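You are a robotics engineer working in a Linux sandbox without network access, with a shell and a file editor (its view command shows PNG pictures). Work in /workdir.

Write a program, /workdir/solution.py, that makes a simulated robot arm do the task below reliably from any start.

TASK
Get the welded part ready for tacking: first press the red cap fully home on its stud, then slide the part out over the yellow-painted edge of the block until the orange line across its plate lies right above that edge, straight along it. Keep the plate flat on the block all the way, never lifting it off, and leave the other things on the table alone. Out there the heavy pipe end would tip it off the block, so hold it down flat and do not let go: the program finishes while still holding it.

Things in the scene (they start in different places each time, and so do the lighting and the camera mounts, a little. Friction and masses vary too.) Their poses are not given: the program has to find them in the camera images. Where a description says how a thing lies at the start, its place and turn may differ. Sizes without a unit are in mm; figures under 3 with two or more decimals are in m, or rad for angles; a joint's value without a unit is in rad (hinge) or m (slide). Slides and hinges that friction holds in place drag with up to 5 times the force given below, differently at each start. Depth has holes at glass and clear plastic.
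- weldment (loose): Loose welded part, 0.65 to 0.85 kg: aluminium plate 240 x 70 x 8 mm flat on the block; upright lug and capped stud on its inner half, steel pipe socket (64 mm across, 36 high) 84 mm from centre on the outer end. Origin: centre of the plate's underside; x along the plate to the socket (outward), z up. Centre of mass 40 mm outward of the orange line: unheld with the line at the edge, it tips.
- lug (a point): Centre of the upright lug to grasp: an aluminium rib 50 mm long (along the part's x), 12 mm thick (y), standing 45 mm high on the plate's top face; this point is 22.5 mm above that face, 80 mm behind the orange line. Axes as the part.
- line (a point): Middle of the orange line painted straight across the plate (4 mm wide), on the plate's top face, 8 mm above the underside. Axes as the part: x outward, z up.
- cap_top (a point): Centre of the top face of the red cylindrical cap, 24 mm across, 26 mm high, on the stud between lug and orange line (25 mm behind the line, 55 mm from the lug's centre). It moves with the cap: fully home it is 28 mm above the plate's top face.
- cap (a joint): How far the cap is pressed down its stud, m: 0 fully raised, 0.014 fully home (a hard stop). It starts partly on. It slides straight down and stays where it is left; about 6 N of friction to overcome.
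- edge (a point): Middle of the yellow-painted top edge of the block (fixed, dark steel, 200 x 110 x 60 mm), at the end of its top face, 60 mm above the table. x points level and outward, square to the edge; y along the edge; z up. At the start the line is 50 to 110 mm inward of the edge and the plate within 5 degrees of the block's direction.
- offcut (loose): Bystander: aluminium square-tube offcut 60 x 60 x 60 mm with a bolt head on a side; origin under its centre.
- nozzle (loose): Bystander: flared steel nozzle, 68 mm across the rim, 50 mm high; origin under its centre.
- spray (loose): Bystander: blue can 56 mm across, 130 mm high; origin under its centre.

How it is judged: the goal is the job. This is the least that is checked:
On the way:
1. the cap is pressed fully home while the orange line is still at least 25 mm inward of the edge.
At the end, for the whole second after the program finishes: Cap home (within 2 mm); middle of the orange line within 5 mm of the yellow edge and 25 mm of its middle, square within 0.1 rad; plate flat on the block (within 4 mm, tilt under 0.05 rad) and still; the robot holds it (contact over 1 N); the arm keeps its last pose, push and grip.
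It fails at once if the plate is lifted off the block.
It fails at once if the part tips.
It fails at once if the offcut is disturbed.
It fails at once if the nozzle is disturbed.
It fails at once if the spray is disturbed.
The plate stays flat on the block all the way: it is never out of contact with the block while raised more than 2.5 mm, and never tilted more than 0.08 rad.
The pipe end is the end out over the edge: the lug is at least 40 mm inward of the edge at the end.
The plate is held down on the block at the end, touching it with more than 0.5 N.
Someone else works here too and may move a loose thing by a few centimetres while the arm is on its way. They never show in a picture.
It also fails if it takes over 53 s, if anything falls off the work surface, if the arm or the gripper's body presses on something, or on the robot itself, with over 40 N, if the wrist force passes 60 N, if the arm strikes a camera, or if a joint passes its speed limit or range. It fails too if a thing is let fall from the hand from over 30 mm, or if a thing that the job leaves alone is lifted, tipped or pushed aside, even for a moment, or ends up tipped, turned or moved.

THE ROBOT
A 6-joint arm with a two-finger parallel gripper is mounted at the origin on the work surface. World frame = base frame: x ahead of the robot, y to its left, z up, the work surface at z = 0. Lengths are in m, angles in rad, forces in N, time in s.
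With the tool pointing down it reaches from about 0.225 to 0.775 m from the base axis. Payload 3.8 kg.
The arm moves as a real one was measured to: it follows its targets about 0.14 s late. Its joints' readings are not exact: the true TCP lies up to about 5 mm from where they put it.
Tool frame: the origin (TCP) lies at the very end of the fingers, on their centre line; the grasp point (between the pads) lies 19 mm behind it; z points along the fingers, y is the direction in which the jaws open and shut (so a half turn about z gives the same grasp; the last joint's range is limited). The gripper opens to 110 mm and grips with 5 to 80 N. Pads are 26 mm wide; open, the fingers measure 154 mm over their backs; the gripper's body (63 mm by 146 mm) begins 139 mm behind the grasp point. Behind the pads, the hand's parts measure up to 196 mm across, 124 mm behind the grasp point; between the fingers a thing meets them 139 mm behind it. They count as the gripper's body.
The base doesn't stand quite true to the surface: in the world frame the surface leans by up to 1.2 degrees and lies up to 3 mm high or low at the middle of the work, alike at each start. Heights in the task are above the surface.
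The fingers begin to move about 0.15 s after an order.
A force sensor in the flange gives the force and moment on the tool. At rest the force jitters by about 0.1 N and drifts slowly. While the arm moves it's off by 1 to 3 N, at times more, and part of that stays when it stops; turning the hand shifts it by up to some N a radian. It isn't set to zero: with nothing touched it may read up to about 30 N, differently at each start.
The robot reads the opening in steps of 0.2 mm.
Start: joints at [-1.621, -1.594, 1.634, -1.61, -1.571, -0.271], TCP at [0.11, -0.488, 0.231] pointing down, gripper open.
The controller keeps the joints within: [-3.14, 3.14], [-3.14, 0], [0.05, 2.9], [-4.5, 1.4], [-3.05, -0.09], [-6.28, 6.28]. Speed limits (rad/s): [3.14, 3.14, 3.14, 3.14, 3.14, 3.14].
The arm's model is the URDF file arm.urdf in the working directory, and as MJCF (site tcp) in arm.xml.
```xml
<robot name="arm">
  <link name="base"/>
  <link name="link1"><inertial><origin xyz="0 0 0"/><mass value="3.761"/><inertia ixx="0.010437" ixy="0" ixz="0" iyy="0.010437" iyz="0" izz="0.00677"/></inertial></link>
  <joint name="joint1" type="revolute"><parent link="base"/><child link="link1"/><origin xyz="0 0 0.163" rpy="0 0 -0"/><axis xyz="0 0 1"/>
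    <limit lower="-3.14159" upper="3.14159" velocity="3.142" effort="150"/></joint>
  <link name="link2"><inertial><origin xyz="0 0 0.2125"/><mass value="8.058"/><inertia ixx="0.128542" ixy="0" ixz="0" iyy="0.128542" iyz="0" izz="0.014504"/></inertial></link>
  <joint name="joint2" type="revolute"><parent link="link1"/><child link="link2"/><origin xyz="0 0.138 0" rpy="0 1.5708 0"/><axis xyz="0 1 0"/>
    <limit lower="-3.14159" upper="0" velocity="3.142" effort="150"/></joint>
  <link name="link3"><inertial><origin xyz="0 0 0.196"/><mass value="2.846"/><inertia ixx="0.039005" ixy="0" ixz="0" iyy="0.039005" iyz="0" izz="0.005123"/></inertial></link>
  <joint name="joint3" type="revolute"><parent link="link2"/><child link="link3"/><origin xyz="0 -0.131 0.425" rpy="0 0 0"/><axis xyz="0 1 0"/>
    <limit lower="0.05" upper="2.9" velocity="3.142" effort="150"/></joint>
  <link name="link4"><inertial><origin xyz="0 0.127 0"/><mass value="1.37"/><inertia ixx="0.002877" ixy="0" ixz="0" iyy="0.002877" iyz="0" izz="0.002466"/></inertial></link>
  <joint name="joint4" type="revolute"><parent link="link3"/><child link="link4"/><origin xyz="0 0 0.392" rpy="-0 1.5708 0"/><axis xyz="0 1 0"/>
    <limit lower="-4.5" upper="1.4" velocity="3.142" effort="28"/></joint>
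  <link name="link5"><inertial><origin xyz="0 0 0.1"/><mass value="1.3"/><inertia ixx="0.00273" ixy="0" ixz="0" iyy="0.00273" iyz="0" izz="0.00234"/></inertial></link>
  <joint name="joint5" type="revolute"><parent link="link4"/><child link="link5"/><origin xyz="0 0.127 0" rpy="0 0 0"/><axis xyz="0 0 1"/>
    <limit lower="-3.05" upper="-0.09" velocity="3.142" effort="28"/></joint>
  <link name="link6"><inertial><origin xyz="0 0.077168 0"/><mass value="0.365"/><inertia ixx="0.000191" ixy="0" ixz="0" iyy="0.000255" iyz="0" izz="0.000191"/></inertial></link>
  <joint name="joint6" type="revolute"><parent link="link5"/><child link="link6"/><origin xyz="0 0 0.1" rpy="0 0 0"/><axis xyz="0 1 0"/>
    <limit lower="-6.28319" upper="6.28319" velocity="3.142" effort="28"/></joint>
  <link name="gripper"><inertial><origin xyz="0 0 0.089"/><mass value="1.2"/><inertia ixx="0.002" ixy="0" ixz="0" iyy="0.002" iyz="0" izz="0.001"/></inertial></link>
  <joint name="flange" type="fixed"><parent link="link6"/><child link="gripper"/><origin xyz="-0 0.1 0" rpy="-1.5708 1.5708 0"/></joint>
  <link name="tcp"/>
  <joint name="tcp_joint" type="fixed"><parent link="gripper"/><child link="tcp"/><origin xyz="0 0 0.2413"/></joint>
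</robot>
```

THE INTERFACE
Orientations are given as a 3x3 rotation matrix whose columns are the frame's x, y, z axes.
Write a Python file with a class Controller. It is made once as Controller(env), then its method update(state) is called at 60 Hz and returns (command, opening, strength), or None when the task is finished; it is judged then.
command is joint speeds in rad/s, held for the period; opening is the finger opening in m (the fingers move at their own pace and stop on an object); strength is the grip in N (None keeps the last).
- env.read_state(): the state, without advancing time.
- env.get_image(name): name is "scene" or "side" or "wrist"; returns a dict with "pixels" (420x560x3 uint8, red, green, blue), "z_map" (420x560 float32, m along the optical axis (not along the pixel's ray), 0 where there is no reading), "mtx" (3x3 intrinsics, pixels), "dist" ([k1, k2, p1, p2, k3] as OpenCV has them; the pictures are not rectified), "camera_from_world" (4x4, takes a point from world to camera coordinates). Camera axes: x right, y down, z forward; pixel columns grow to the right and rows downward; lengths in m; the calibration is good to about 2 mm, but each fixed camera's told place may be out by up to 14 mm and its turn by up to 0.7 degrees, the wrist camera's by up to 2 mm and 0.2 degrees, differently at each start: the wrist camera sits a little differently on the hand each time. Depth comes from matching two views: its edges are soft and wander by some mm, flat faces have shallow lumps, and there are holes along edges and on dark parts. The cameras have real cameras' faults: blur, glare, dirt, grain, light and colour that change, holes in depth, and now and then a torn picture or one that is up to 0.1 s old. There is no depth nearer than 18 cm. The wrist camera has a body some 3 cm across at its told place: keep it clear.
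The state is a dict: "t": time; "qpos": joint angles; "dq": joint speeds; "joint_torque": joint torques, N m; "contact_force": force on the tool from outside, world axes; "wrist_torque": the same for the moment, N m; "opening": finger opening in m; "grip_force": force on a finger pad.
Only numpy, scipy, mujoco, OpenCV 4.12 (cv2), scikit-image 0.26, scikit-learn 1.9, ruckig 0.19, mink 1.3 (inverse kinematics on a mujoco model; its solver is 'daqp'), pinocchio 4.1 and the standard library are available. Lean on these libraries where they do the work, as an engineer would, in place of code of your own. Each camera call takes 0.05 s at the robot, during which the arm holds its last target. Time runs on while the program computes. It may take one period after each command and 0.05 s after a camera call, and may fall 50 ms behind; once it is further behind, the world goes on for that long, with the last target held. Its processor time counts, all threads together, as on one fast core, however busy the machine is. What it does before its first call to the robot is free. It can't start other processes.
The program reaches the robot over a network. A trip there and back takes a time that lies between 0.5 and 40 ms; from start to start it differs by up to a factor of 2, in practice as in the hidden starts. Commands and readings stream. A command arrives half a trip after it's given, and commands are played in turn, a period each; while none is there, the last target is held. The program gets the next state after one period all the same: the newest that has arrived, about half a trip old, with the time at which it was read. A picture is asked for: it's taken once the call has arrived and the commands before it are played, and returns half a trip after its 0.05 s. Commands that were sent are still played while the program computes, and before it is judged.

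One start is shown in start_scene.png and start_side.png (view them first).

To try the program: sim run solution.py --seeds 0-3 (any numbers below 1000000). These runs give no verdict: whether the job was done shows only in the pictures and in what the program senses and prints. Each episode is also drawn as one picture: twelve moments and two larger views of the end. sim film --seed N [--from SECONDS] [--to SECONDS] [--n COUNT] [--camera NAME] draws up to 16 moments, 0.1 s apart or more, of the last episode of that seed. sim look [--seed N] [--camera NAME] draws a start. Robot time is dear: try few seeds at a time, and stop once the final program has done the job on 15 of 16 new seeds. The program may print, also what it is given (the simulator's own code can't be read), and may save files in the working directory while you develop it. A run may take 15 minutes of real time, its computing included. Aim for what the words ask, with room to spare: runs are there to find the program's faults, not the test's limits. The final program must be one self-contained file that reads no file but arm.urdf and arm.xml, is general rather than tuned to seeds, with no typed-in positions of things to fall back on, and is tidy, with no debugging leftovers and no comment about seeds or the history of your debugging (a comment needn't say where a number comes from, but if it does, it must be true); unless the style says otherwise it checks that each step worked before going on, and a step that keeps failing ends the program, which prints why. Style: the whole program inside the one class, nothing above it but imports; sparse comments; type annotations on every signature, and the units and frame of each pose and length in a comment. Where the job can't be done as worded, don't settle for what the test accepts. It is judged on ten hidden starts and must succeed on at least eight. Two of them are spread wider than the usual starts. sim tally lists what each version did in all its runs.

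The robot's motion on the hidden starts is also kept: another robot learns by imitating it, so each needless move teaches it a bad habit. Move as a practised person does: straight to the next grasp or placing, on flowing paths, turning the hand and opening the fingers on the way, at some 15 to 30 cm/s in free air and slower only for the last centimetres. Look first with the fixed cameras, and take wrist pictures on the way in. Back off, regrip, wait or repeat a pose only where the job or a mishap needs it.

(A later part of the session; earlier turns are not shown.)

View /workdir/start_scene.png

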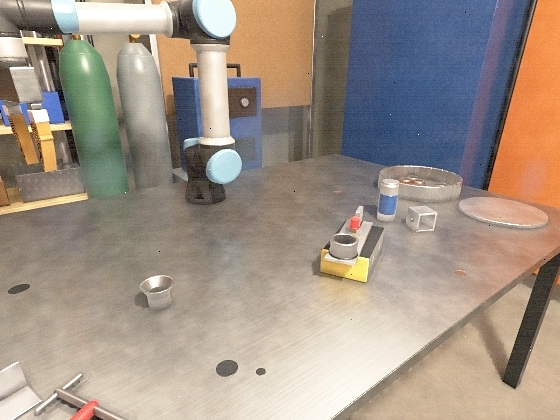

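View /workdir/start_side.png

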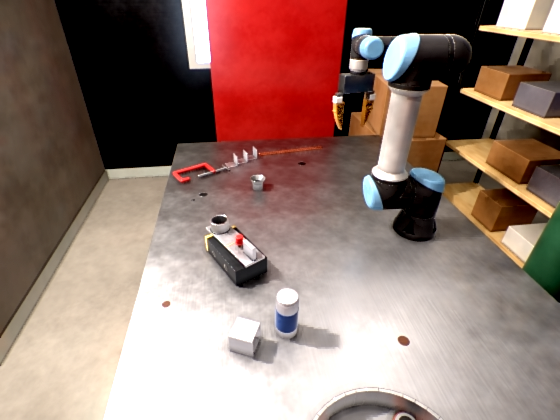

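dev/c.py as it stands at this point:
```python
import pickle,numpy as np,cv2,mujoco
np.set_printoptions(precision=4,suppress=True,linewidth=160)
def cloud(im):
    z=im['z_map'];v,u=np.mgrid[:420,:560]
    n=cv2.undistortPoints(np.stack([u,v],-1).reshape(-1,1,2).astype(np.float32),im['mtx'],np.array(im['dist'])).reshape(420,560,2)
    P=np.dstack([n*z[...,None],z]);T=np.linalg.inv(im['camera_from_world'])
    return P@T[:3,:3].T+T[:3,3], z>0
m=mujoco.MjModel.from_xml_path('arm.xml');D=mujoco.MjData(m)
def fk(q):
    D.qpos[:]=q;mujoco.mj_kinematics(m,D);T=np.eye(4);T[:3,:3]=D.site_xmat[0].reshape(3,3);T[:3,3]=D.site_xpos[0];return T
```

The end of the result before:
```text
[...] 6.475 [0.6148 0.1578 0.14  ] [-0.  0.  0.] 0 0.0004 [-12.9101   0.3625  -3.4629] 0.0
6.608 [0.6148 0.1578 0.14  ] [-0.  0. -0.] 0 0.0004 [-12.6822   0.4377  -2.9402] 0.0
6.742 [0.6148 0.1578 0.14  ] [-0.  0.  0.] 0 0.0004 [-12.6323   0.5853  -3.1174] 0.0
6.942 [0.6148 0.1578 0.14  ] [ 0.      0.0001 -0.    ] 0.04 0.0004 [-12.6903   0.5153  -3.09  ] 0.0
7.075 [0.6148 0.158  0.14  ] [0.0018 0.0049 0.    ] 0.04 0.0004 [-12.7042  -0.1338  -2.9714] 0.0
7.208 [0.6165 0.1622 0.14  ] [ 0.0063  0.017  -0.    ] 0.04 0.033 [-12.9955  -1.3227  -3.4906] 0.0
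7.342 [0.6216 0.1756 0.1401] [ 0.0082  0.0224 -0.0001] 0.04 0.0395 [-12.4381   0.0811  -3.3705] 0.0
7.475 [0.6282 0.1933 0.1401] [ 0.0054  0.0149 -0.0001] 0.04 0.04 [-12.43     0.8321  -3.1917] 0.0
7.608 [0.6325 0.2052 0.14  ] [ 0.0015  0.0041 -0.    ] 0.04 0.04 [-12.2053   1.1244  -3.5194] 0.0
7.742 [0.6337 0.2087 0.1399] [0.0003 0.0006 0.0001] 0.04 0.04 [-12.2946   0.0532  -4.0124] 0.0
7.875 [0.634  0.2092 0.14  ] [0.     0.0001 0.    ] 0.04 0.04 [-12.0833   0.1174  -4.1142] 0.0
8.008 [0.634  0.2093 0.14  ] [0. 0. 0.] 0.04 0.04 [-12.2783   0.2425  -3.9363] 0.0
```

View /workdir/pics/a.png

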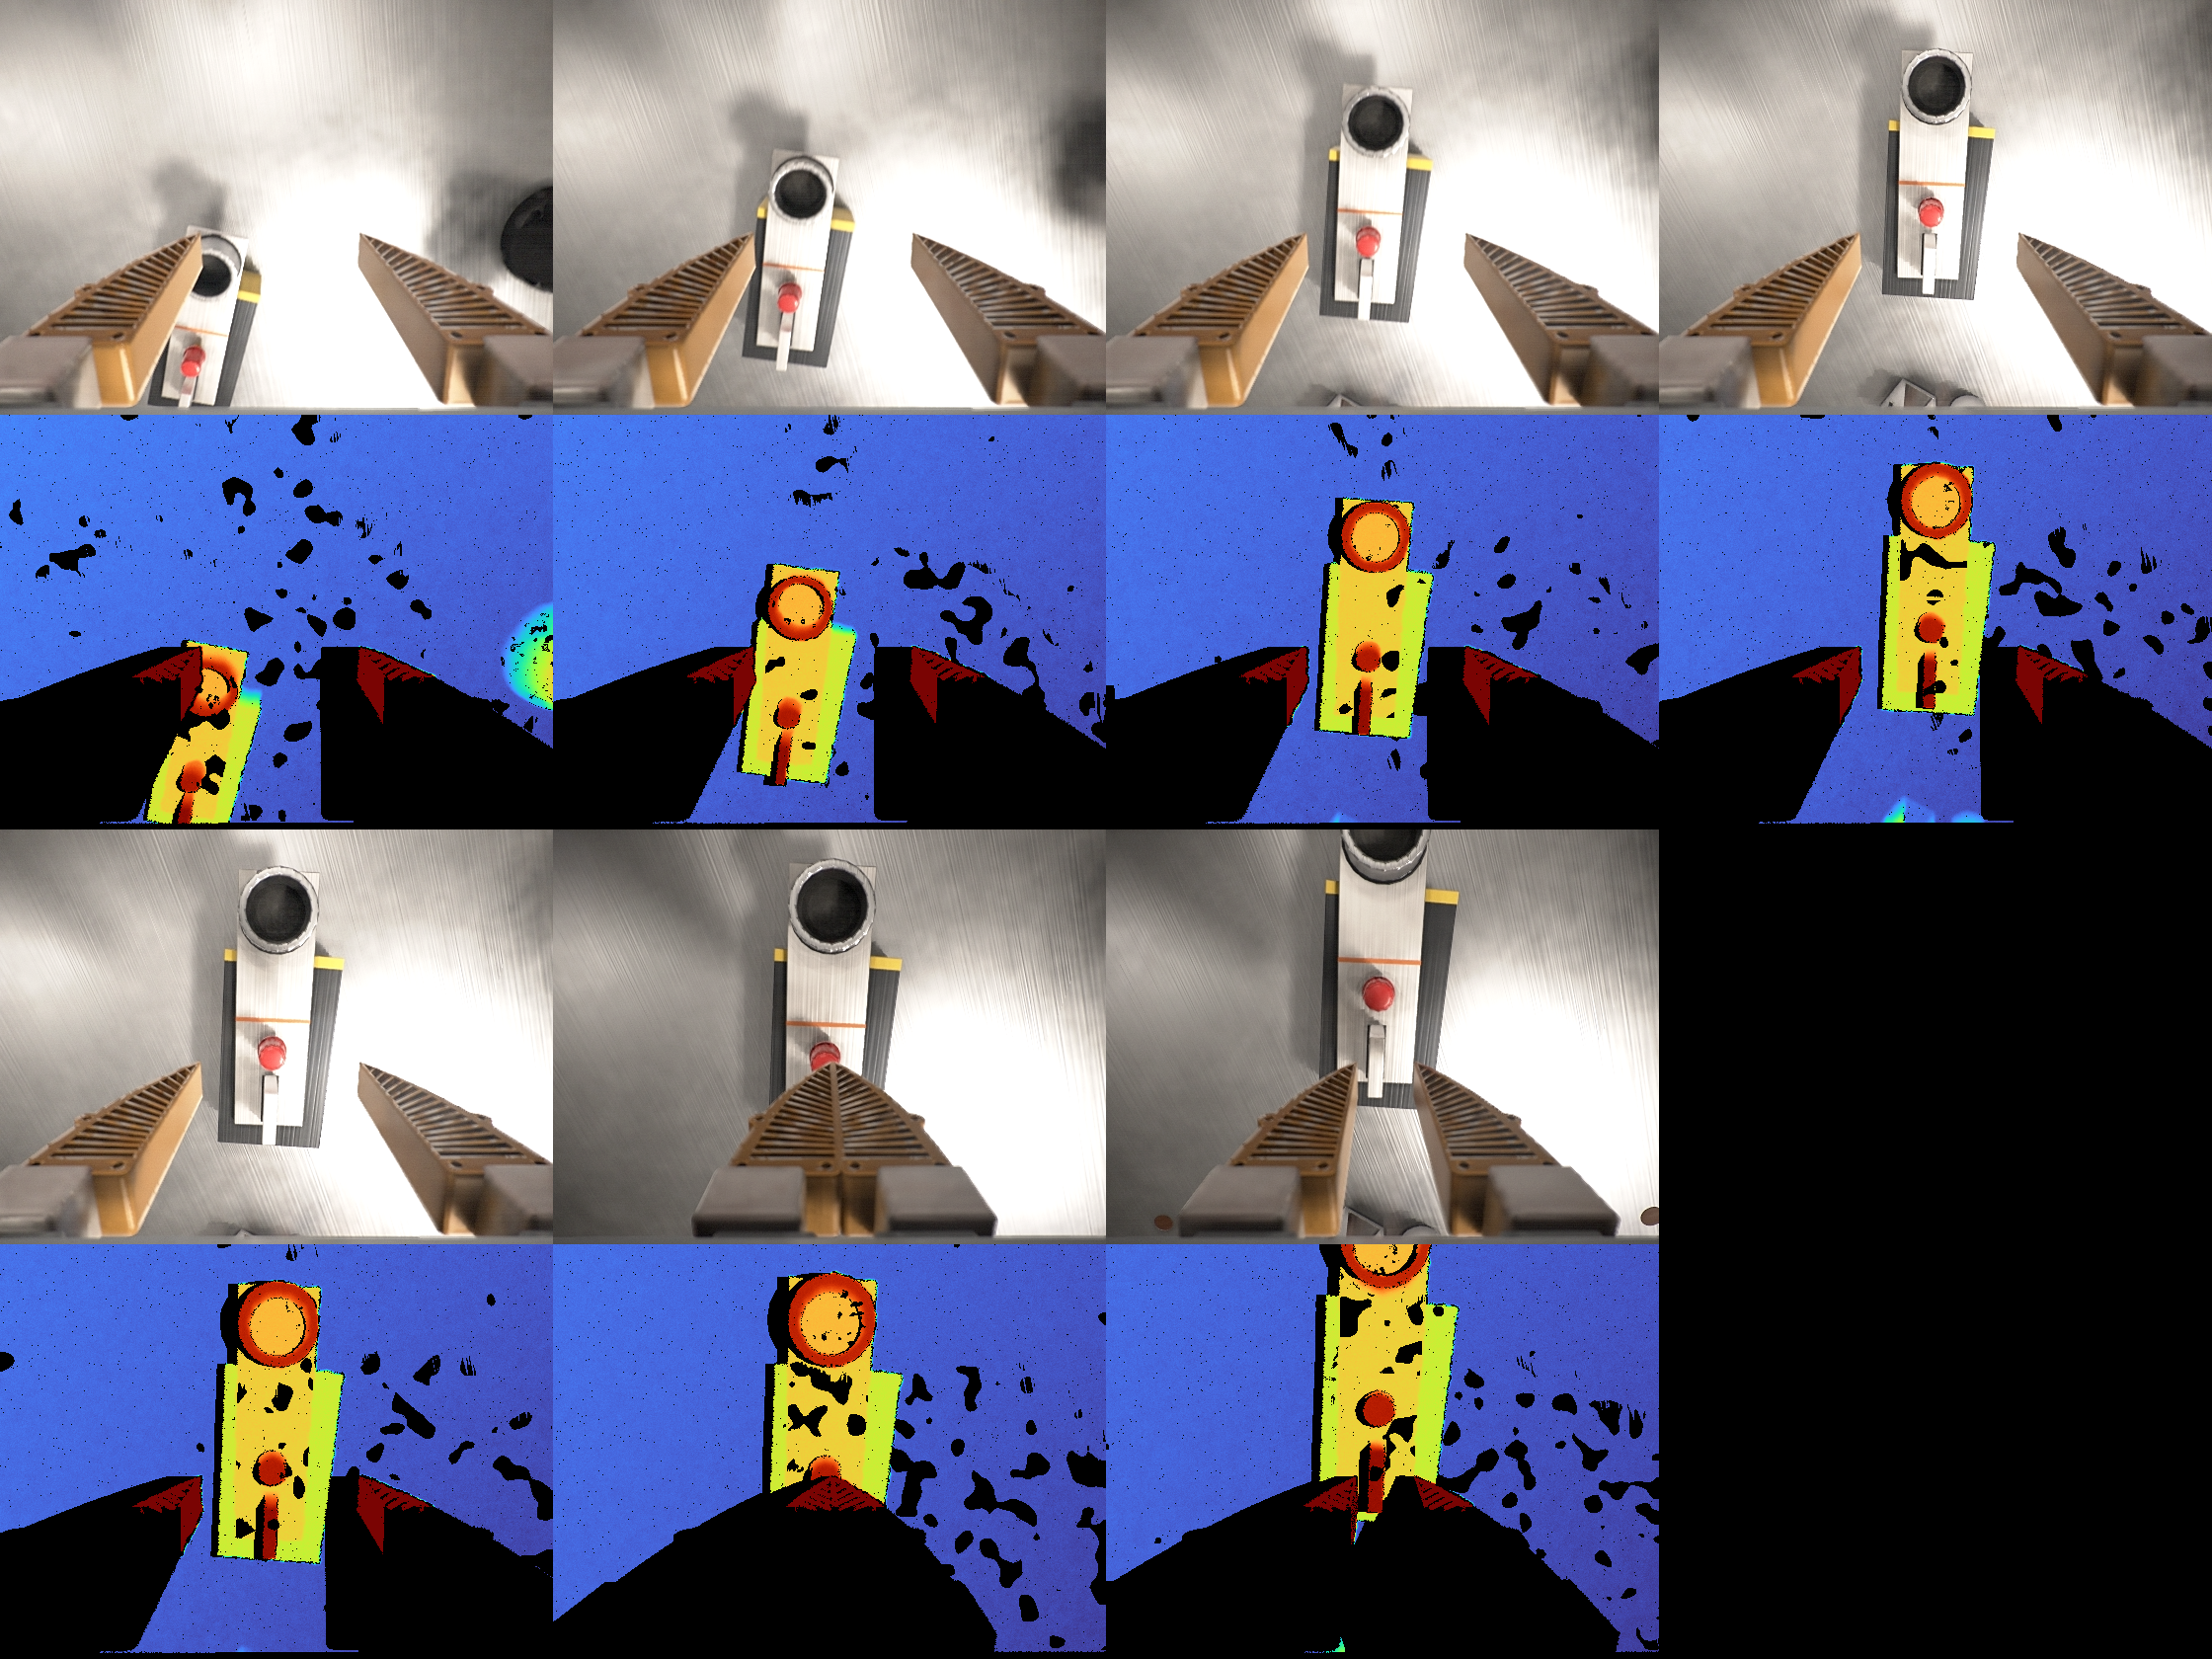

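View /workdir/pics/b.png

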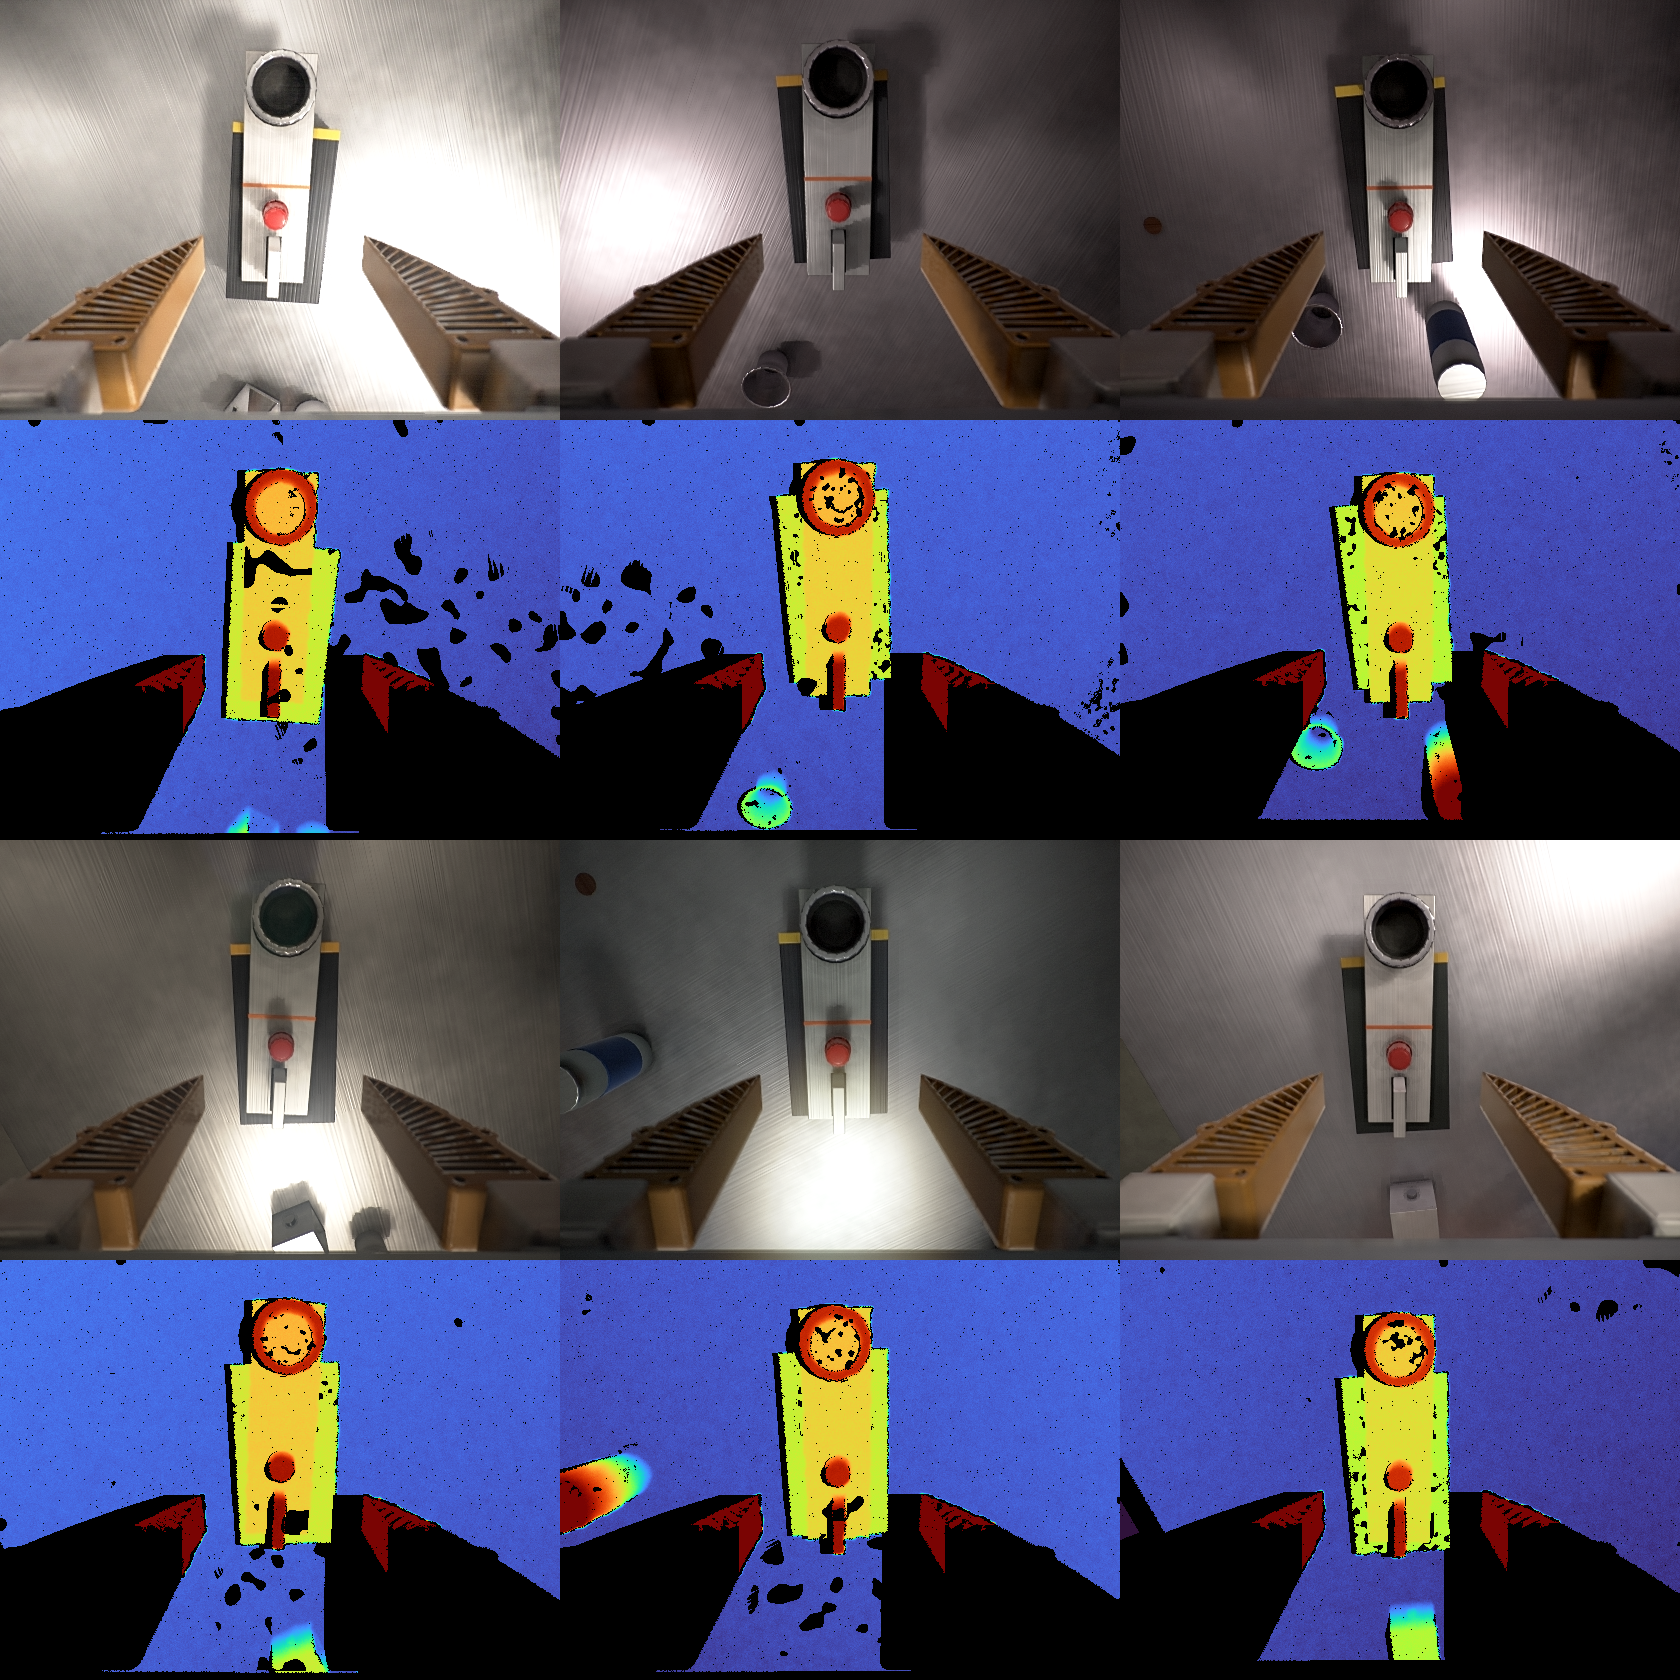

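```bash
cd /workdir; cat > solution.py <<'E'
from collections import deque
from typing import Any, Callable, Iterator, NamedTuple, Optional

import cv2
import mink
import mujoco
import numpy as np
import ruckig
from scipy.optimize import least_squares
from scipy.spatial.transform import Rotation


class Controller:
    """Press the cap home, grip the lug, slide the line out to the edge and hold the part down.

    Units are m, rad, N and s. A "pose" is (x, y, yaw) in the world frame, its x axis outward:
    the part's pose is that of the orange line's middle, the block's that of the yellow edge's
    middle. A "height" is measured up from the work surface, a "z" in the world frame.
    """

    DT = 1 / 60
    TRIES = 3

    # Heights above the work surface, m.
    BLOCK_TOP = 0.060
    PLATE_TOP = 0.068
    CAP_HOME = 0.096
    CAP_RAISED = 0.110
    TALL = 0.088  # only the socket, the cap and the lug rise above this
    TRAVEL_HEIGHT = 0.175
    LOOK_HEIGHT = 0.130
    HOP_HEIGHT = 0.106
    GRASP_HEIGHT = 0.073

    # Centres along the part's x from the orange line, m.
    PLATE_X = 0.015
    SOCKET_X = PLATE_X + 0.084
    CAP_X = -0.025
    LUG_X = -0.080

    # Finger openings, m.
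    WIDE = 0.110
    AROUND_LUG = 0.040
    LUG_THICKNESS = 0.012

    # Forces, N.
    GRIP = 60.0
    CAP_PUSH = 37.0
    HOLD_DOWN = 15.0

    CELL = 0.005  # side of a search grid cell, m
    REACH = 0.8  # horizontal distance from the base axis that is searched, m

    class View(NamedTuple):
        image: dict
        xy: np.ndarray  # depth points, world frame, m
        height: np.ndarray  # their heights above the work surface, m
        surface: np.ndarray  # (a, b, c) of the work surface z = a x + b y + c, world frame, m

    class Axes:
        """Jerk-limited online trajectory for a group of coordinates."""

        def __init__(self, start: np.ndarray, acceleration: list, jerk: list, dt: float) -> None:
            count = len(start)
            self.generator = ruckig.Ruckig(count, dt)
            self.output = ruckig.OutputParameter(count)
            self.input = ruckig.InputParameter(count)
            self.input.current_position = list(start)
            self.input.max_acceleration = acceleration
            self.input.max_jerk = jerk
            self.input.synchronization = ruckig.Synchronization.Phase
            self.go(start, [1.0] * count)

        def go(self, target: Any, speed: list) -> None:
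            self.input.control_interface = ruckig.ControlInterface.Position
            self.input.target_position = list(target)
            self.input.target_velocity = [0.0] * len(speed)
            self.input.max_velocity = speed

        def glide(self, velocity: list) -> None:
            self.input.control_interface = ruckig.ControlInterface.Velocity
            self.input.target_velocity = velocity

        def step(self) -> np.ndarray:
            self.generator.update(self.input, self.output)
            self.output.pass_to_input(self.input)
            return np.array(self.output.new_position)

    def __init__(self, env: Any) -> None:
        self.env = env
        model = mujoco.MjModel.from_xml_path("arm.xml")
        self.commanded = mink.Configuration(model)
        self.measured = mink.Configuration(model)
        self.task = mink.FrameTask("tcp", "site", position_cost=1.0, orientation_cost=1.0)
        self.limits = [mink.ConfigurationLimit(model),
                       mink.VelocityLimit(model, {f"joint{i}": 2.0 for i in range(1, 7)})]
        self.rays: dict[str, np.ndarray] = {}
        self.forces: deque = deque(maxlen=12)
        self.force_zero = 0.0
        self.opening = self.WIDE
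        self.holding = False
        self.surface = np.zeros(3)
        self.part = np.zeros(3)
        self.block = np.zeros(3)
        self.cap_height = self.CAP_RAISED

        self.state = env.read_state()
        self.commanded.update(self.state["qpos"])
        tool = self.commanded.get_transform_frame_to_world("tcp", "site").as_matrix()
        self.tcp = tool[:3, 3]  # measured, world frame, m
        yaw = np.arctan2(-tool[1, 0], -tool[0, 0])
        # The hand's pose with the two slopes it leans by, and its z.
        self.level = self.Axes(np.array([*self.tcp[:2], yaw, 0.0, 0.0]),
                               [0.6, 0.6, 2.5, 0.3, 0.3], [4.0, 4.0, 15.0, 3.0, 3.0], self.DT)
        self.vertical = self.Axes(self.tcp[2:], [0.8], [12.0], self.DT)
        self.script = self._job()

    def update(self, state: dict) -> Optional[tuple[np.ndarray, float, float]]:
        self.state = state
        self.measured.update(state["qpos"])
        self.tcp = self.measured.get_transform_frame_to_world("tcp", "site").translation()
        self.forces.append(state["contact_force"][2])
        try:
            next(self.script)
        except StopIteration:
            return None
        except RuntimeError as reason:
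            print(f"Stopped: {reason}")
            return None
        if self.holding:
            self._bear_down()
        return self._joint_speeds(), self.opening, self.GRIP

    # The job

    def _job(self) -> Iterator[None]:
        self._survey()
        yield from self._fly_in()
        for _ in range(self.TRIES):
            yield from self._line_up_over_cap()
            if (yield from self._press_cap()) and (yield from self._cap_seen_home()):
                break
        else:
            raise RuntimeError("the cap would not go home")
        for _ in range(self.TRIES):
            if (yield from self._grip_lug()):
                break
            yield from self._back_off()
        else:
            raise RuntimeError("the lug could not be gripped")
        yield from self._slide_out()

    def _survey(self) -> None:
        for _ in range(self.TRIES):
            found = []
            for camera in ("scene", "side"):
                view = self._view(camera)
                found.append(self._search(view, np.array([self.REACH / 2, 0.0]),
                                          (self.REACH / 2 + 0.1, self.REACH - 0.15)))
            found = sorted((f for f in found if f is not None), key=lambda f: -f[0])
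            if found:
                _, self.part, self.block = found[0]
                offset = self._relative(self.part, found[-1][1])
                if np.hypot(*offset[:2]) < 0.04 and abs(offset[2]) < 0.3:
                    self.part = self._compose(self.part, offset / 2)
                return
        raise RuntimeError("the fixed cameras do not show the part on its block")

    def _fly_in(self) -> Iterator[None]:
        self._go_over(self.CAP_X)
        self._go_to_height(self.TRAVEL_HEIGHT, 0.03)
        yield from self._until(lambda: self._distance_left() < 0.10, 8.0, "reach the block")
        yield from self._look(search=True)

    def _line_up_over_cap(self) -> Iterator[None]:
        self.opening = 0.0
        for _ in range(self.TRIES + 1):
            self._go_over(self.CAP_X)
            yield from self._until(lambda: self._distance_left() < 0.07, 3.0, "reach the cap")
            self._go_to_height(self.LOOK_HEIGHT, 0.12)
            yield from self._until(lambda: self._distance_left() < 0.005, 3.0, "reach the cap")
            yield from self._look()
            self._go_over(self.CAP_X)
            if self._distance_left() < 0.008:
                return
        raise RuntimeError("the part does not stay in one place")

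    def _press_cap(self) -> Iterator[None]:
        """Push down with shut fingers; true if the hard stop was felt where it should be."""
        home = self._z(self.CAP_HOME)
        self._zero_force()
        deadline = self.state["t"] + 8.0
        while self._push() < self.CAP_PUSH:
            if self.state["t"] > deadline or self.tcp[2] < home - 0.007:
                break
            ahead = self.vertical.input.current_position[0] - home
            speed = np.clip(3.0 * ahead, 0.005, 0.08)
            self.vertical.glide([-speed])
            yield
        stopped = self._push() >= self.CAP_PUSH and abs(self.tcp[2] - home) < 0.005
        self._go_to_height(self.HOP_HEIGHT if stopped else self.LOOK_HEIGHT, 0.12)
        return stopped

    def _cap_seen_home(self) -> Iterator[None]:
        yield from self._until(lambda: self._push() < 10.0, 2.0, "leave the cap")
        self.opening = self.AROUND_LUG
        yield from self._until(lambda: self.state["opening"] > 0.010, 2.0, "open the fingers")
        self._go_over(self.LUG_X)
        yield from self._until(lambda: self._distance_left() < 0.035, 2.0, "reach the lug")
        view = yield from self._look()
        if self._cap_is_home(view):
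            return True
        yield from self._back_off()
        return False

    def _grip_lug(self) -> Iterator[None]:
        self._go_over(self.LUG_X)
        yield from self._until(lambda: self._distance_left() < 0.03, 3.0, "reach the lug")
        self._zero_force()
        self._go_to_height(self.GRASP_HEIGHT, 0.10)
        low = self._z(self.GRASP_HEIGHT) + 0.003
        yield from self._until(
            lambda: self._push() > 12.0 or (self.tcp[2] < low and self._distance_left() < 0.003),
            3.0, "come down around the lug")
        if self._push() > 12.0:
            return False
        self.opening = 0.0
        for _ in range(10):
            yield
        self._zero_force()
        deadline = self.state["t"] + 1.5
        while self.state["grip_force"] < 0.7 * self.GRIP and self.state["t"] < deadline:
            yield
        return self._has_lug()

    def _back_off(self) -> Iterator[None]:
        self.opening = self.AROUND_LUG
        self._go_to_height(self.LOOK_HEIGHT, 0.12)
        clear = self._z(self.LOOK_HEIGHT) - 0.003
        yield from self._until(lambda: self.tcp[2] > clear, 3.0, "rise clear of the part")
        yield from self._look()

    def _slide_out(self) -> Iterator[None]:
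        self.holding = True
        yield from self._until(lambda: self._push() > 0.6 * self.HOLD_DOWN, 4.0, "bear down")
        for attempt in range(self.TRIES + 2):
            yield from self._look()
            if not self._has_lug():
                raise RuntimeError("the lug slipped from the fingers")
            along, across, turn = np.abs(self._relative(self.block, self.part))
            if along < 0.002 and across < 0.008 and turn < 0.03:
                yield from self._until(lambda: abs(self._push() - self.HOLD_DOWN) < 4.0,
                                       4.0, "hold the part down")
                return
            hand = np.array(self.level.input.current_position[:3])
            self._go(self._compose(self.block, self._relative(self.part, hand)), 0.06, 0.2)
            yield from self._until(lambda: self._distance_left() < 0.0004, 6.0, "slide the part")
        raise RuntimeError("the line would not come to lie over the edge")

    def _has_lug(self) -> bool:
        return (self.state["grip_force"] > 0.5 * self.GRIP
                and abs(self.state["opening"] - self.LUG_THICKNESS) < 0.005)

    # Motion

    def _until(self, done: Callable[[], bool], seconds: float, aim: str) -> Iterator[None]:
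        deadline = self.state["t"] + seconds
        while not done():
            if self.state["t"] > deadline:
                raise RuntimeError(f"the hand could not {aim}")
            yield

    def _go(self, pose: np.ndarray, speed: float, turn_speed: float) -> None:
        """Send the hand to a pose, square to the surface, its camera on the pose's +x side."""
        now = self.level.input.current_position[2]
        yaw = now + self._wrap(pose[2] - now)
        self.level.go([*pose[:2], yaw, *self.surface[:2]], [speed, speed, turn_speed, 0.1, 0.1])

    def _go_over(self, x: float) -> None:
        """Send the hand over the point x m along the part from the line."""
        self._go(self._compose(self.part, np.array([x, 0.0, 0.0])), 0.23, 1.0)

    def _go_to_height(self, height: float, speed: float) -> None:
        self.vertical.go([self._z(height)], [speed])

    def _z(self, height: float) -> float:
        """World z, m, of a height above the surface at the place the hand is heading for."""
        return float(self.surface @ [*self.level.input.target_position[:2], 1.0]) + height

    def _distance_left(self) -> float:
        """Horizontal distance, m, from the measured TCP to its target."""
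        return float(np.linalg.norm(self.tcp[:2] - self.level.input.target_position[:2]))

    def _zero_force(self) -> None:
        self.force_zero = float(np.mean(self.forces))

    def _push(self) -> float:
        """Force, N, with which the hand pushes down."""
        return float(np.mean(list(self.forces)[-2:])) - self.force_zero

    def _bear_down(self) -> None:
        slope_rate = self.surface[:2] @ self.level.input.current_velocity[:2]
        correction = np.clip(0.0001 * (self._push() - self.HOLD_DOWN), -0.004, 0.004)
        self.vertical.glide([slope_rate + correction])

    def _joint_speeds(self) -> np.ndarray:
        x, y, yaw, slope_x, slope_y = self.level.step()
        rotation = (Rotation.from_rotvec([slope_y, -slope_x, 0.0])
                    * Rotation.from_euler("yz", [np.pi, yaw]))
        self.task.set_target(mink.SE3.from_rotation_and_translation(
            mink.SO3.from_matrix(rotation.as_matrix()), np.array([x, y, *self.vertical.step()])))
        speeds = mink.solve_ik(self.commanded, [self.task], self.DT, "daqp",
                               damping=1e-6, limits=self.limits)
        self.commanded.integrate_inplace(speeds, self.DT)
        return speeds

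    # Planar poses

    @staticmethod
    def _wrap(angle: float) -> float:
        return (angle + np.pi) % (2 * np.pi) - np.pi

    @staticmethod
    def _to_local(pose: np.ndarray, xy: np.ndarray) -> np.ndarray:
        cos, sin = np.cos(pose[2]), np.sin(pose[2])
        return (xy - pose[:2]) @ np.array([[cos, -sin], [sin, cos]])

    @staticmethod
    def _to_world(pose: np.ndarray, xy: np.ndarray) -> np.ndarray:
        cos, sin = np.cos(pose[2]), np.sin(pose[2])
        return xy @ np.array([[cos, sin], [-sin, cos]]) + pose[:2]

    def _compose(self, pose: np.ndarray, offset: np.ndarray) -> np.ndarray:
        return np.array([*self._to_world(pose, offset[:2]), pose[2] + offset[2]])

    def _relative(self, pose: np.ndarray, other: np.ndarray) -> np.ndarray:
        return np.array([*self._to_local(pose, other[:2]), self._wrap(other[2] - pose[2])])

    # Outlines from above: signed distance, m, of points in the part's or the block's frame

    @staticmethod
    def _box(xy: np.ndarray, centre_x: float, length: float, width: float) -> np.ndarray:
        return np.maximum(np.abs(xy[..., 0] - centre_x) - length / 2,
                          np.abs(xy[..., 1]) - width / 2)

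    @staticmethod
    def _disc(xy: np.ndarray, centre_x: float, diameter: float) -> np.ndarray:
        return np.hypot(xy[..., 0] - centre_x, xy[..., 1]) - diameter / 2

    def _block_outline(self, xy: np.ndarray) -> np.ndarray:
        return self._box(xy, -0.100, 0.200, 0.110)

    def _plate_outline(self, xy: np.ndarray) -> np.ndarray:
        return self._box(xy, self.PLATE_X, 0.240, 0.070)

    def _tall_outline(self, xy: np.ndarray) -> np.ndarray:
        socket = self._disc(xy, self.SOCKET_X, 0.064)
        return np.minimum.reduce([np.maximum(socket, -socket - 0.007),
                                  self._disc(xy, self.CAP_X, 0.024),
                                  self._box(xy, self.LUG_X, 0.050, self.LUG_THICKNESS)])

    # Perception

    def _view(self, camera: str) -> "Controller.View":
        image = self.env.get_image(camera)
        stride = 2 if camera == "wrist" else 1
        depth = image["z_map"][::stride, ::stride]
        if camera not in self.rays:
            rows, columns = np.indices(depth.shape, dtype=np.float32) * stride
            flat = cv2.undistortPoints(np.dstack([columns, rows]).reshape(-1, 1, 2),
                                       image["mtx"], np.asarray(image["dist"]))[:, 0]
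            self.rays[camera] = np.column_stack([flat, np.ones(len(flat))])
        seen = depth.ravel() > 0
        to_world = np.linalg.inv(image["camera_from_world"])
        points = (self.rays[camera][seen] * depth.ravel()[seen, None]) @ to_world[:3, :3].T
        points += to_world[:3, 3]
        points = points[(np.abs(points[:, 2]) < 0.16) & (points[:, 0] > 0.0)
                        & (np.hypot(points[:, 0], points[:, 1]) < self.REACH + 0.15)]
        basis = np.column_stack([points[:, :2], np.ones(len(points))])
        surface = np.zeros(3)
        for band in (0.04, 0.015, 0.008, 0.004):
            on = np.abs(points[::10, 2] - basis[::10] @ surface) < band
            surface = np.linalg.lstsq(basis[::10][on], points[::10, 2][on], rcond=None)[0]
        return self.View(image, points[:, :2], points[:, 2] - basis @ surface, surface)

    def _search(self, view: "Controller.View", centre: np.ndarray, half_size: tuple[float, float],
                yaw: Optional[float] = None) -> Optional[tuple[float, np.ndarray, np.ndarray]]:
        """Match templates in a world-frame window (m); gives a score, the part and the block."""
        corner = centre - half_size
        shape = np.ceil(2 * np.array(half_size) / self.CELL).astype(int)
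        cells = np.floor((view.xy - corner) / self.CELL).astype(int)
        inside = np.all((cells >= 0) & (cells < shape), axis=1)

        def layer(low: float, high: float) -> np.ndarray:
            grid = np.zeros(shape, np.float32)
            grid[tuple(cells[inside & (view.height > low) & (view.height < high)].T)] = 1.0
            return grid

        def match(grid: np.ndarray, origin: np.ndarray, template: Callable, middle: float,
                  yaws: np.ndarray) -> tuple[float, np.ndarray]:
            offsets = np.moveaxis(np.mgrid[-26:27, -26:27], 0, -1) * self.CELL
            best = (-np.inf, np.zeros(3))
            for angle in yaws:
                kernel = template(self._to_local(np.array([0, 0, angle]), offsets) + [middle, 0])
                scores = cv2.filter2D(grid, -1, kernel.astype(np.float32),
                                      borderType=cv2.BORDER_CONSTANT)
                peak = np.array(np.unravel_index(scores.argmax(), scores.shape))
                if scores.max() > best[0]:
                    pose = np.array([*(origin + (peak + 0.5) * self.CELL), angle])
                    best = (float(scores.max()), self._compose(pose, np.array([-middle, 0, 0])))
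            return best

        fan = np.radians(np.arange(-20, 21, 4))
        block_score, block = match(
            layer(0.045, 0.12) - layer(-0.015, 0.015), corner,
            lambda xy: self._block_outline(xy) < 0, -0.1,
            np.radians(np.arange(0, 180, 6)) if yaw is None else yaw + fan)

        middle = self._to_world(block, np.array([-0.1, 0.0]))
        first = np.maximum(((middle - corner) / self.CELL).astype(int) - 45, 0)
        tall = layer(0.085, 0.12)[first[0]:first[0] + 90, first[1]:first[1] + 90]
        part_score, part = match(
            tall, corner + first * self.CELL,
            lambda xy: 1.5 * (self._tall_outline(xy) < 0.003) - 0.5 * (self._plate_outline(xy) < 0),
            self.PLATE_X, block[2] + (np.r_[fan, fan + np.pi] if yaw is None else fan))
        if block_score < 200 or part_score < 40:
            return None
        if abs(self._wrap(part[2] - block[2])) > np.pi / 2:
            block = self._compose(block, np.array([-0.2, 0.0, np.pi]))
        return block_score + 5 * part_score, part, block

    def _fit(self, pose: np.ndarray, layers: list) -> Optional[np.ndarray]:
        """Refine a pose so that each (outline, world xy, is inside) layer agrees with it."""
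        near = []
        for outline, xy, inside in layers:
            keep = np.abs(outline(self._to_local(pose, xy))) < 0.010
            if np.count_nonzero(keep & inside) < 60:
                return None
            near.append((outline, xy[keep], np.where(inside[keep], 1.0, -1.0)))

        def misfit(offset: np.ndarray) -> np.ndarray:
            trial = self._compose(pose, offset)
            return np.concatenate([np.maximum(side * outline(self._to_local(trial, xy)) + 0.001, 0)
                                   for outline, xy, side in near])

        result = least_squares(misfit, np.zeros(3), loss="soft_l1", f_scale=0.002,
                               x_scale=[0.01, 0.01, 0.1], ftol=1e-3, gtol=None, max_nfev=12)
        if np.mean(result.fun > 0.004) > 0.04:
            return None
        return self._compose(pose, result.x)

    def _fit_part(self, view: "Controller.View", guess: np.ndarray) -> Optional[np.ndarray]:
        close = self._plate_outline(self._to_local(guess, view.xy)) < 0.012
        close &= view.height < 0.118
        xy, height = view.xy[close], view.height[close]
        step = self._plate_height(view, guess) - (self.PLATE_TOP - self.BLOCK_TOP) / 2
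        part = self._fit(guess, [(self._tall_outline, xy, height > self.TALL),
                                 (self._plate_outline, xy, height > step)])
        if part is None:
            return None
        x, y, warmth = self._warmth(view, part, self.PLATE_TOP, 0.030)
        warmth -= np.median(warmth, axis=0)
        peak = warmth.max(axis=0)
        painted = peak > 15
        if np.count_nonzero(painted) < len(y) / 2:
            return part
        weight = np.maximum(warmth - peak / 2, 0)[:, painted]
        return self._compose(part, np.array([np.median(x @ weight / weight.sum(axis=0)), 0, 0]))

    def _fit_block(self, view: "Controller.View", guess: np.ndarray,
                   part: np.ndarray) -> Optional[np.ndarray]:
        free = (self._plate_outline(self._to_local(part, view.xy)) > 0.004) & (view.height < 0.07)
        block = self._fit(guess, [(self._block_outline, view.xy[free],
                                   view.height[free] > self.BLOCK_TOP / 2)])
        if block is None:
            return None
        x, y, warmth = self._warmth(view, block, self.BLOCK_TOP, 0.053)
        fall = -np.gradient(warmth, axis=0)
        edge = self._to_world(block, np.column_stack([np.zeros_like(y), y]))
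        painted = ((self._plate_outline(self._to_local(part, edge)) > 0.004)
                   & (np.ptp(warmth, axis=0) > 25))
        if np.count_nonzero(painted) < 5:
            return block
        return self._compose(block, np.array([np.median(x[fall.argmax(axis=0)][painted]), 0, 0]))

    def _warmth(self, view: "Controller.View", pose: np.ndarray, height: float,
                half_width: float) -> tuple[np.ndarray, np.ndarray, np.ndarray]:
        """Red minus blue on a level strip along a pose's y axis, with its x and y samples (m)."""
        x, y = np.arange(-0.009, 0.0091, 0.00025), np.arange(-half_width, half_width, 0.001)
        xy = self._to_world(pose, np.stack(np.meshgrid(x, y, indexing="ij"), -1).reshape(-1, 2))
        points = np.column_stack([xy, xy @ view.surface[:2] + view.surface[2] + height])
        to_camera = view.image["camera_from_world"]
        pixels = cv2.projectPoints(points, cv2.Rodrigues(to_camera[:3, :3])[0], to_camera[:3, 3],
                                   view.image["mtx"], np.asarray(view.image["dist"]))[0]
        strip = cv2.remap(view.image["pixels"], pixels.reshape(len(x), -1, 2).astype(np.float32),
                          None, cv2.INTER_LINEAR).astype(np.float32)
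        return x, y, cv2.GaussianBlur(strip[..., 0] - strip[..., 2], (0, 0), sigmaX=1, sigmaY=3)

    def _plate_height(self, view: "Controller.View", part: np.ndarray) -> float:
        on = ((self._box(self._to_local(part, view.xy), -0.005, 0.100, 0.060) < 0)
              & (np.abs(view.height - self.PLATE_TOP) < 0.006))
        return float(np.median(view.height[on])) if on.any() else self.PLATE_TOP

    def _cap_is_home(self, view: "Controller.View") -> bool:
        """False only if the picture shows the cap standing proud of its stop."""
        on = self._disc(self._to_local(self.part, view.xy), self.CAP_X, 0.016) < 0
        on &= view.height > self.TALL
        if np.count_nonzero(on) < 15:
            return True
        rise = np.median(view.height[on]) - self._plate_height(view, self.part)
        return rise < self.CAP_HOME - self.PLATE_TOP + 0.002

    def _locate(self, view: "Controller.View", part: np.ndarray, block: np.ndarray) -> bool:
        part = self._fit_part(view, part)
        block = None if part is None else self._fit_block(view, block, part)
        if block is None:
            return False
        self.part, self.block, self.surface = part, block, view.surface
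        return True

    def _look(self, search: bool = False) -> Iterator[None]:
        """Update the part, the block and the surface from a wrist picture, and return its view."""
        for _ in range(2 * self.TRIES):
            view = self._view("wrist")
            if not search and self._locate(view, self.part, self.block):
                return view
            found = self._search(view, self.part[:2], (0.22, 0.22), self.part[2])
            if found is not None and self._locate(view, *found[1:]):
                return view
            for _ in range(10):
                yield
        raise RuntimeError("the wrist camera does not show the part on its block")
E
cat > dev/off.py <<'E'
import sys,glob,time;sys.path.insert(0,'dev');sys.path.insert(0,'.')
from c import *
from solution import Controller
class Env:
    def read_state(s):return dict(qpos=np.array([-1.621,-1.594,1.634,-1.61,-1.571,-.271]),t=0)
    def get_image(s,n):return s.im[n]
for f in sorted(glob.glob('data/w*.pkl')):
    log,ims,part=pickle.load(open(f,'rb'));e=Env();c=Controller(e);e.im=dict(scene=ims[0][1],side=ims[1][1])
    t=time.time();c._survey();print(f,c.part,c.block,round(time.time()-t,3))
    for k,(a,im,b) in enumerate(ims[3:]):
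        e.im['wrist']=im;t=time.time();v=c._view('wrist');t1=time.time()
        fo=c._search(v,c.part[:2],(.22,.22),c.part[2]);t2=time.time()
        ok=fo and c._locate(v,*fo[1:]);t3=time.time()
        L=c._to_local(c.part,v.xy);tall=(v.height>.095)&(v.height<.118)
        P=L[tall&(c._disc(L,c.SOCKET_X,.08)<0)];s=np.linalg.lstsq(np.c_[2*P,np.ones(len(P))],(P**2).sum(1),rcond=None)[0] if len(P)>9 else np.zeros(3)
        cp=(c._disc(L,c.CAP_X,.016)<0)&(v.height>.088)
        print(' ',ok,fo and int(fo[0]),c.part,c.block,v.surface,'z',round(v.surface@[*c.part[:2],1],4),'pipe',s[:2],round(np.sqrt(s[2]+s[:2]@s[:2]),4),'pl %.4f cap %.4f'%(c._plate_height(v,c.part),np.median(v.height[cp])),'ms %d %d %d'%((t1-t)*1e3,(t2-t1)*1e3,(t3-t2)*1e3))
E
OMP_NUM_THREADS=1 python dev/off.py
```

```text
data/w4825_150.pkl [0.4876 0.0266 4.3633] [ 0.4518 -0.0339  4.2935] 0.277
  True 1329 [0.4906 0.0241 4.3395] [ 0.4584 -0.0305  4.2969] [ 0.0067 -0.0106  0.0016] z 0.0047 pipe [ 0.0942 -0.0003] 0.0274 pl 0.0679 cap 0.1069 ms 6 19 10
  True 1372 [0.4903 0.0252 4.3408] [ 0.46   -0.0291  4.3062] [ 0.0066 -0.01    0.0012] z 0.0042 pipe [ 0.0938 -0.0003] 0.0273 pl 0.0680 cap 0.1068 ms 2 19 9
  True 1361 [0.4903 0.0255 4.3398] [ 0.4603 -0.0288  4.3095] [ 0.0067 -0.0097  0.001 ] z 0.004 pipe [ 0.0934 -0.0001] 0.0275 pl 0.0680 cap 0.1070 ms 2 19 9
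  True 1399 [0.4901 0.0253 4.3392] [ 0.4591 -0.0286  4.3016] [ 0.0066 -0.0096  0.0009] z 0.0039 pipe [ 0.0934 -0.0001] 0.0274 pl 0.0679 cap 0.1074 ms 2 18 9
  False 970 [0.4901 0.0253 4.3392] [ 0.4591 -0.0286  4.3016] [ 0.0068 -0.0098  0.0007] z 0.0038 pipe [ 0.0934 -0.    ] 0.0274 pl 0.0679 cap 0.1070 ms 2 18 7
  True 1150 [0.4899 0.0258 4.3392] [ 0.4556 -0.0371  4.3056] [ 0.0063 -0.0092  0.0007] z 0.0035 pipe [ 0.0913 -0.0001] 0.0267 pl 0.0680 cap 0.1071 ms 2 18 10
data/w5225_675.pkl [0.5159 0.081  5.1662] [ 0.5725 -0.0191  5.236 ] 0.271
  True 733 [0.5097 0.0697 5.2863] [ 0.5729 -0.0201  5.2099] [ 0.0041 -0.0099  0.0031] z 0.0045 pipe [ 0.0992 -0.0019] 0.0278 pl 0.0680 cap nan ms 6 19 13
  True 1252 [0.5229 0.072  5.1543] [ 0.5727 -0.0196  5.2106] [ 0.004  -0.0089  0.0027] z 0.0041 pipe [ 0.0939 -0.0011] 0.0275 pl 0.0680 cap 0.1068 ms 2 18 9
  True 1458 [0.5223 0.0728 5.1531] [ 0.5715 -0.0191  5.2023] [ 0.0038 -0.0078  0.0022] z 0.0036 pipe [0.0934 0.0002] 0.0275 pl 0.0680 cap 0.1061 ms 2 18 8
  True 1454 [0.5222 0.0725 5.1517] [ 0.5715 -0.0195  5.2043] [ 0.0036 -0.008   0.0022] z 0.0035 pipe [0.0934 0.0002] 0.0274 pl 0.0679 cap 0.1062 ms 2 18 8
  True 1152 [0.5222 0.0724 5.1569] [ 0.5826 -0.0371  5.221 ] [ 0.0038 -0.008   0.0021] z 0.0035 pipe [ 0.0935 -0.0002] 0.0275 pl 0.0679 cap 0.1067 ms 2 18 9
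  True 1215 [0.522  0.0727 5.1536] [ 0.5676 -0.0134  5.2023] [ 0.0035 -0.0073  0.002 ] z 0.0033 pipe [0.0896 0.0001] 0.0254 pl 0.0678 cap 0.1063 ms 2 18 9
data/w5349_1925.pkl [0.5355 0.2075 4.6775] [0.543  0.093  4.8171] 0.279
  None None [0.5355 0.2075 4.6775] [0.543  0.093  4.8171] [ 0.0029 -0.0112  0.0022] z 0.0014 pipe [0. 0.] 0.0 pl 0.0679 cap nan ms 6 19 0
  None None [0.5355 0.2075 4.6775] [0.543  0.093  4.8171] [ 0.0029 -0.0102  0.0018] z 0.0013 pipe [ 0.0905 -0.0146] 0.0139 pl 0.0679 cap 0.1094 ms 2 18 0
  True 1448 [0.5362 0.2073 4.6598] [0.538  0.1005 4.7251] [ 0.0023 -0.0078  0.0007] z 0.0003 pipe [0.0936 0.    ] 0.0275 pl 0.0680 cap 0.1095 ms 2 18 8
  True 1416 [0.5363 0.2071 4.6574] [0.5384 0.1003 4.7259] [ 0.0026 -0.0077  0.0004] z 0.0002 pipe [0.0933 0.0002] 0.0274 pl 0.0679 cap 0.1097 ms 2 18 8
  True 1076 [0.5379 0.2069 4.6409] [0.5393 0.079  4.7328] [ 0.0024 -0.0078  0.0005] z 0.0002 pipe [0.0934 0.0002] 0.0274 pl 0.0679 cap nan ms 2 18 11
  True 1215 [0.5357 0.2074 4.6592] [0.5377 0.1009 4.7241] [ 0.002  -0.0072  0.0003] z -0.0001 pipe [0.0919 0.0004] 0.0273 pl 0.0680 cap 0.1096 ms 2 18 9
data/w5400_325.pkl [0.5456 0.0464 4.3284] [ 0.5216 -0.0326  4.3982] 0.275
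  False 1298 [0.5456 0.0464 4.3284] [ 0.5216 -0.0326  4.3982] [ 0.0021 -0.0104  0.005 ] z 0.0057 pipe [0.1081 0.0005] 0.0275 pl 0.0677 cap 0.1080 ms 6 19 4
  True 1399 [0.5392 0.0352 4.3488] [ 0.513  -0.0336  4.4183] [ 0.002  -0.0093  0.0047] z 0.0055 pipe [ 0.0932 -0.0001] 0.0273 pl 0.0676 cap 0.1078 ms 2 18 9
  True 1386 [0.5393 0.0361 4.35  ] [ 0.5129 -0.0331  4.4166] [ 0.0023 -0.0086  0.0044] z 0.0053 pipe [0.0928 0.    ] 0.0274 pl 0.0675 cap 0.1081 ms 2 19 10
  True 1398 [0.5392 0.0359 4.3484] [ 0.513  -0.033   4.4173] [ 0.0024 -0.0085  0.004 ] z 0.005 pipe [0.0927 0.0001] 0.0273 pl 0.0675 cap 0.1080 ms 2 19 10
  True 1099 [0.5392 0.0359 4.3493] [ 0.5034 -0.077   4.4464] [ 0.0023 -0.0088  0.0039] z 0.0048 pipe [ 0.0928 -0.    ] 0.0274 pl 0.0675 cap 0.1086 ms 2 18 9
  True 1139 [0.5389 0.0367 4.3499] [ 0.5132 -0.0327  4.4254] [ 0.0021 -0.0082  0.0037] z 0.0045 pipe [0.0895 0.0001] 0.0256 pl 0.0676 cap 0.1079 ms 2 19 10
data/w5975_675.pkl [0.5868 0.0745 5.7945] [0.6691 0.0175 5.7596] 0.278
  True 1117 [0.5921 0.0737 5.7801] [0.6734 0.0306 5.792 ] [ 0.0027 -0.0106  0.0024] z 0.0032 pipe [ 0.0933 -0.0019] 0.028 pl 0.0681 cap 0.1070 ms 6 20 12
  True 1277 [0.5916 0.0742 5.7827] [0.673  0.0315 5.7939] [ 0.0026 -0.0096  0.0021] z 0.0029 pipe [ 0.0935 -0.0011] 0.0278 pl 0.0680 cap 0.1071 ms 2 19 9
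  True 1391 [0.591  0.0747 5.7801] [0.6722 0.032  5.7913] [ 0.0027 -0.0093  0.0017] z 0.0026 pipe [0.0935 0.0003] 0.0273 pl 0.0681 cap 0.1071 ms 2 19 9
  True 1357 [0.5911 0.0745 5.7792] [0.672  0.0314 5.7912] [ 0.0026 -0.0092  0.0017] z 0.0026 pipe [0.0936 0.0003] 0.0274 pl 0.0680 cap 0.1071 ms 2 19 9
  True 1090 [0.5907 0.0737 5.7897] [0.6828 0.0281 5.8105] [ 0.0025 -0.0091  0.0017] z 0.0025 pipe [0.0935 0.0001] 0.0275 pl 0.0680 cap 0.1074 ms 2 18 16
  True 1202 [0.5909 0.0742 5.7806] [0.6721 0.0317 5.7958] [ 0.0025 -0.009   0.0018] z 0.0026 pipe [0.0908 0.0002] 0.0264 pl 0.0680 cap 0.1072 ms 2 19 9
data/w6025_1250.pkl [0.6056 0.1364 4.3284] [0.5866 0.0574 4.3982] 0.285
  False 725 [0.6056 0.1364 4.3284] [0.5866 0.0574 4.3982] [ 0.0045 -0.0099 -0.0003] z 0.001 pipe [0.0947 0.0052] 0.028 pl 0.0681 cap 0.1056 ms 6 19 4
  False 1143 [0.6056 0.1364 4.3284] [0.5866 0.0574 4.3982] [ 0.0047 -0.0086 -0.0009] z 0.0007 pipe [0.0933 0.0046] 0.0276 pl 0.0679 cap 0.1051 ms 2 18 5
  True 1424 [0.6085 0.1381 4.3549] [0.5871 0.0677 4.4016] [ 0.0047 -0.0074 -0.0021] z -0.0003 pipe [ 0.0937 -0.0001] 0.0275 pl 0.0681 cap 0.1054 ms 2 19 9
  True 1416 [0.6085 0.138  4.3549] [0.5872 0.0673 4.4054] [ 0.0046 -0.0074 -0.0021] z -0.0003 pipe [0.0936 0.    ] 0.0275 pl 0.0680 cap 0.1056 ms 2 19 10
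  True 994 [0.6086 0.1378 4.3533] [0.571  0.0112 4.4205] [ 0.0047 -0.0073 -0.0022] z -0.0003 pipe [ 0.0936 -0.0001] 0.0275 pl 0.0680 cap 0.1061 ms 2 20 11
  True 1217 [0.6079 0.1383 4.3571] [0.5831 0.0556 4.4078] [ 0.0045 -0.0068 -0.0025] z -0.0007 pipe [0.0915 0.0001] 0.0266 pl 0.0680 cap 0.1057 ms 2 20 10
numpy/_core/fromnumeric.py:3860: RuntimeWarning: Mean of empty slice.
  return _methods._mean(a, axis=axis, dtype=dtype,
numpy/_core/_methods.py:144: RuntimeWarning: invalid value encountered in scalar divide
  ret = ret.dtype.type(ret / rcount)
```

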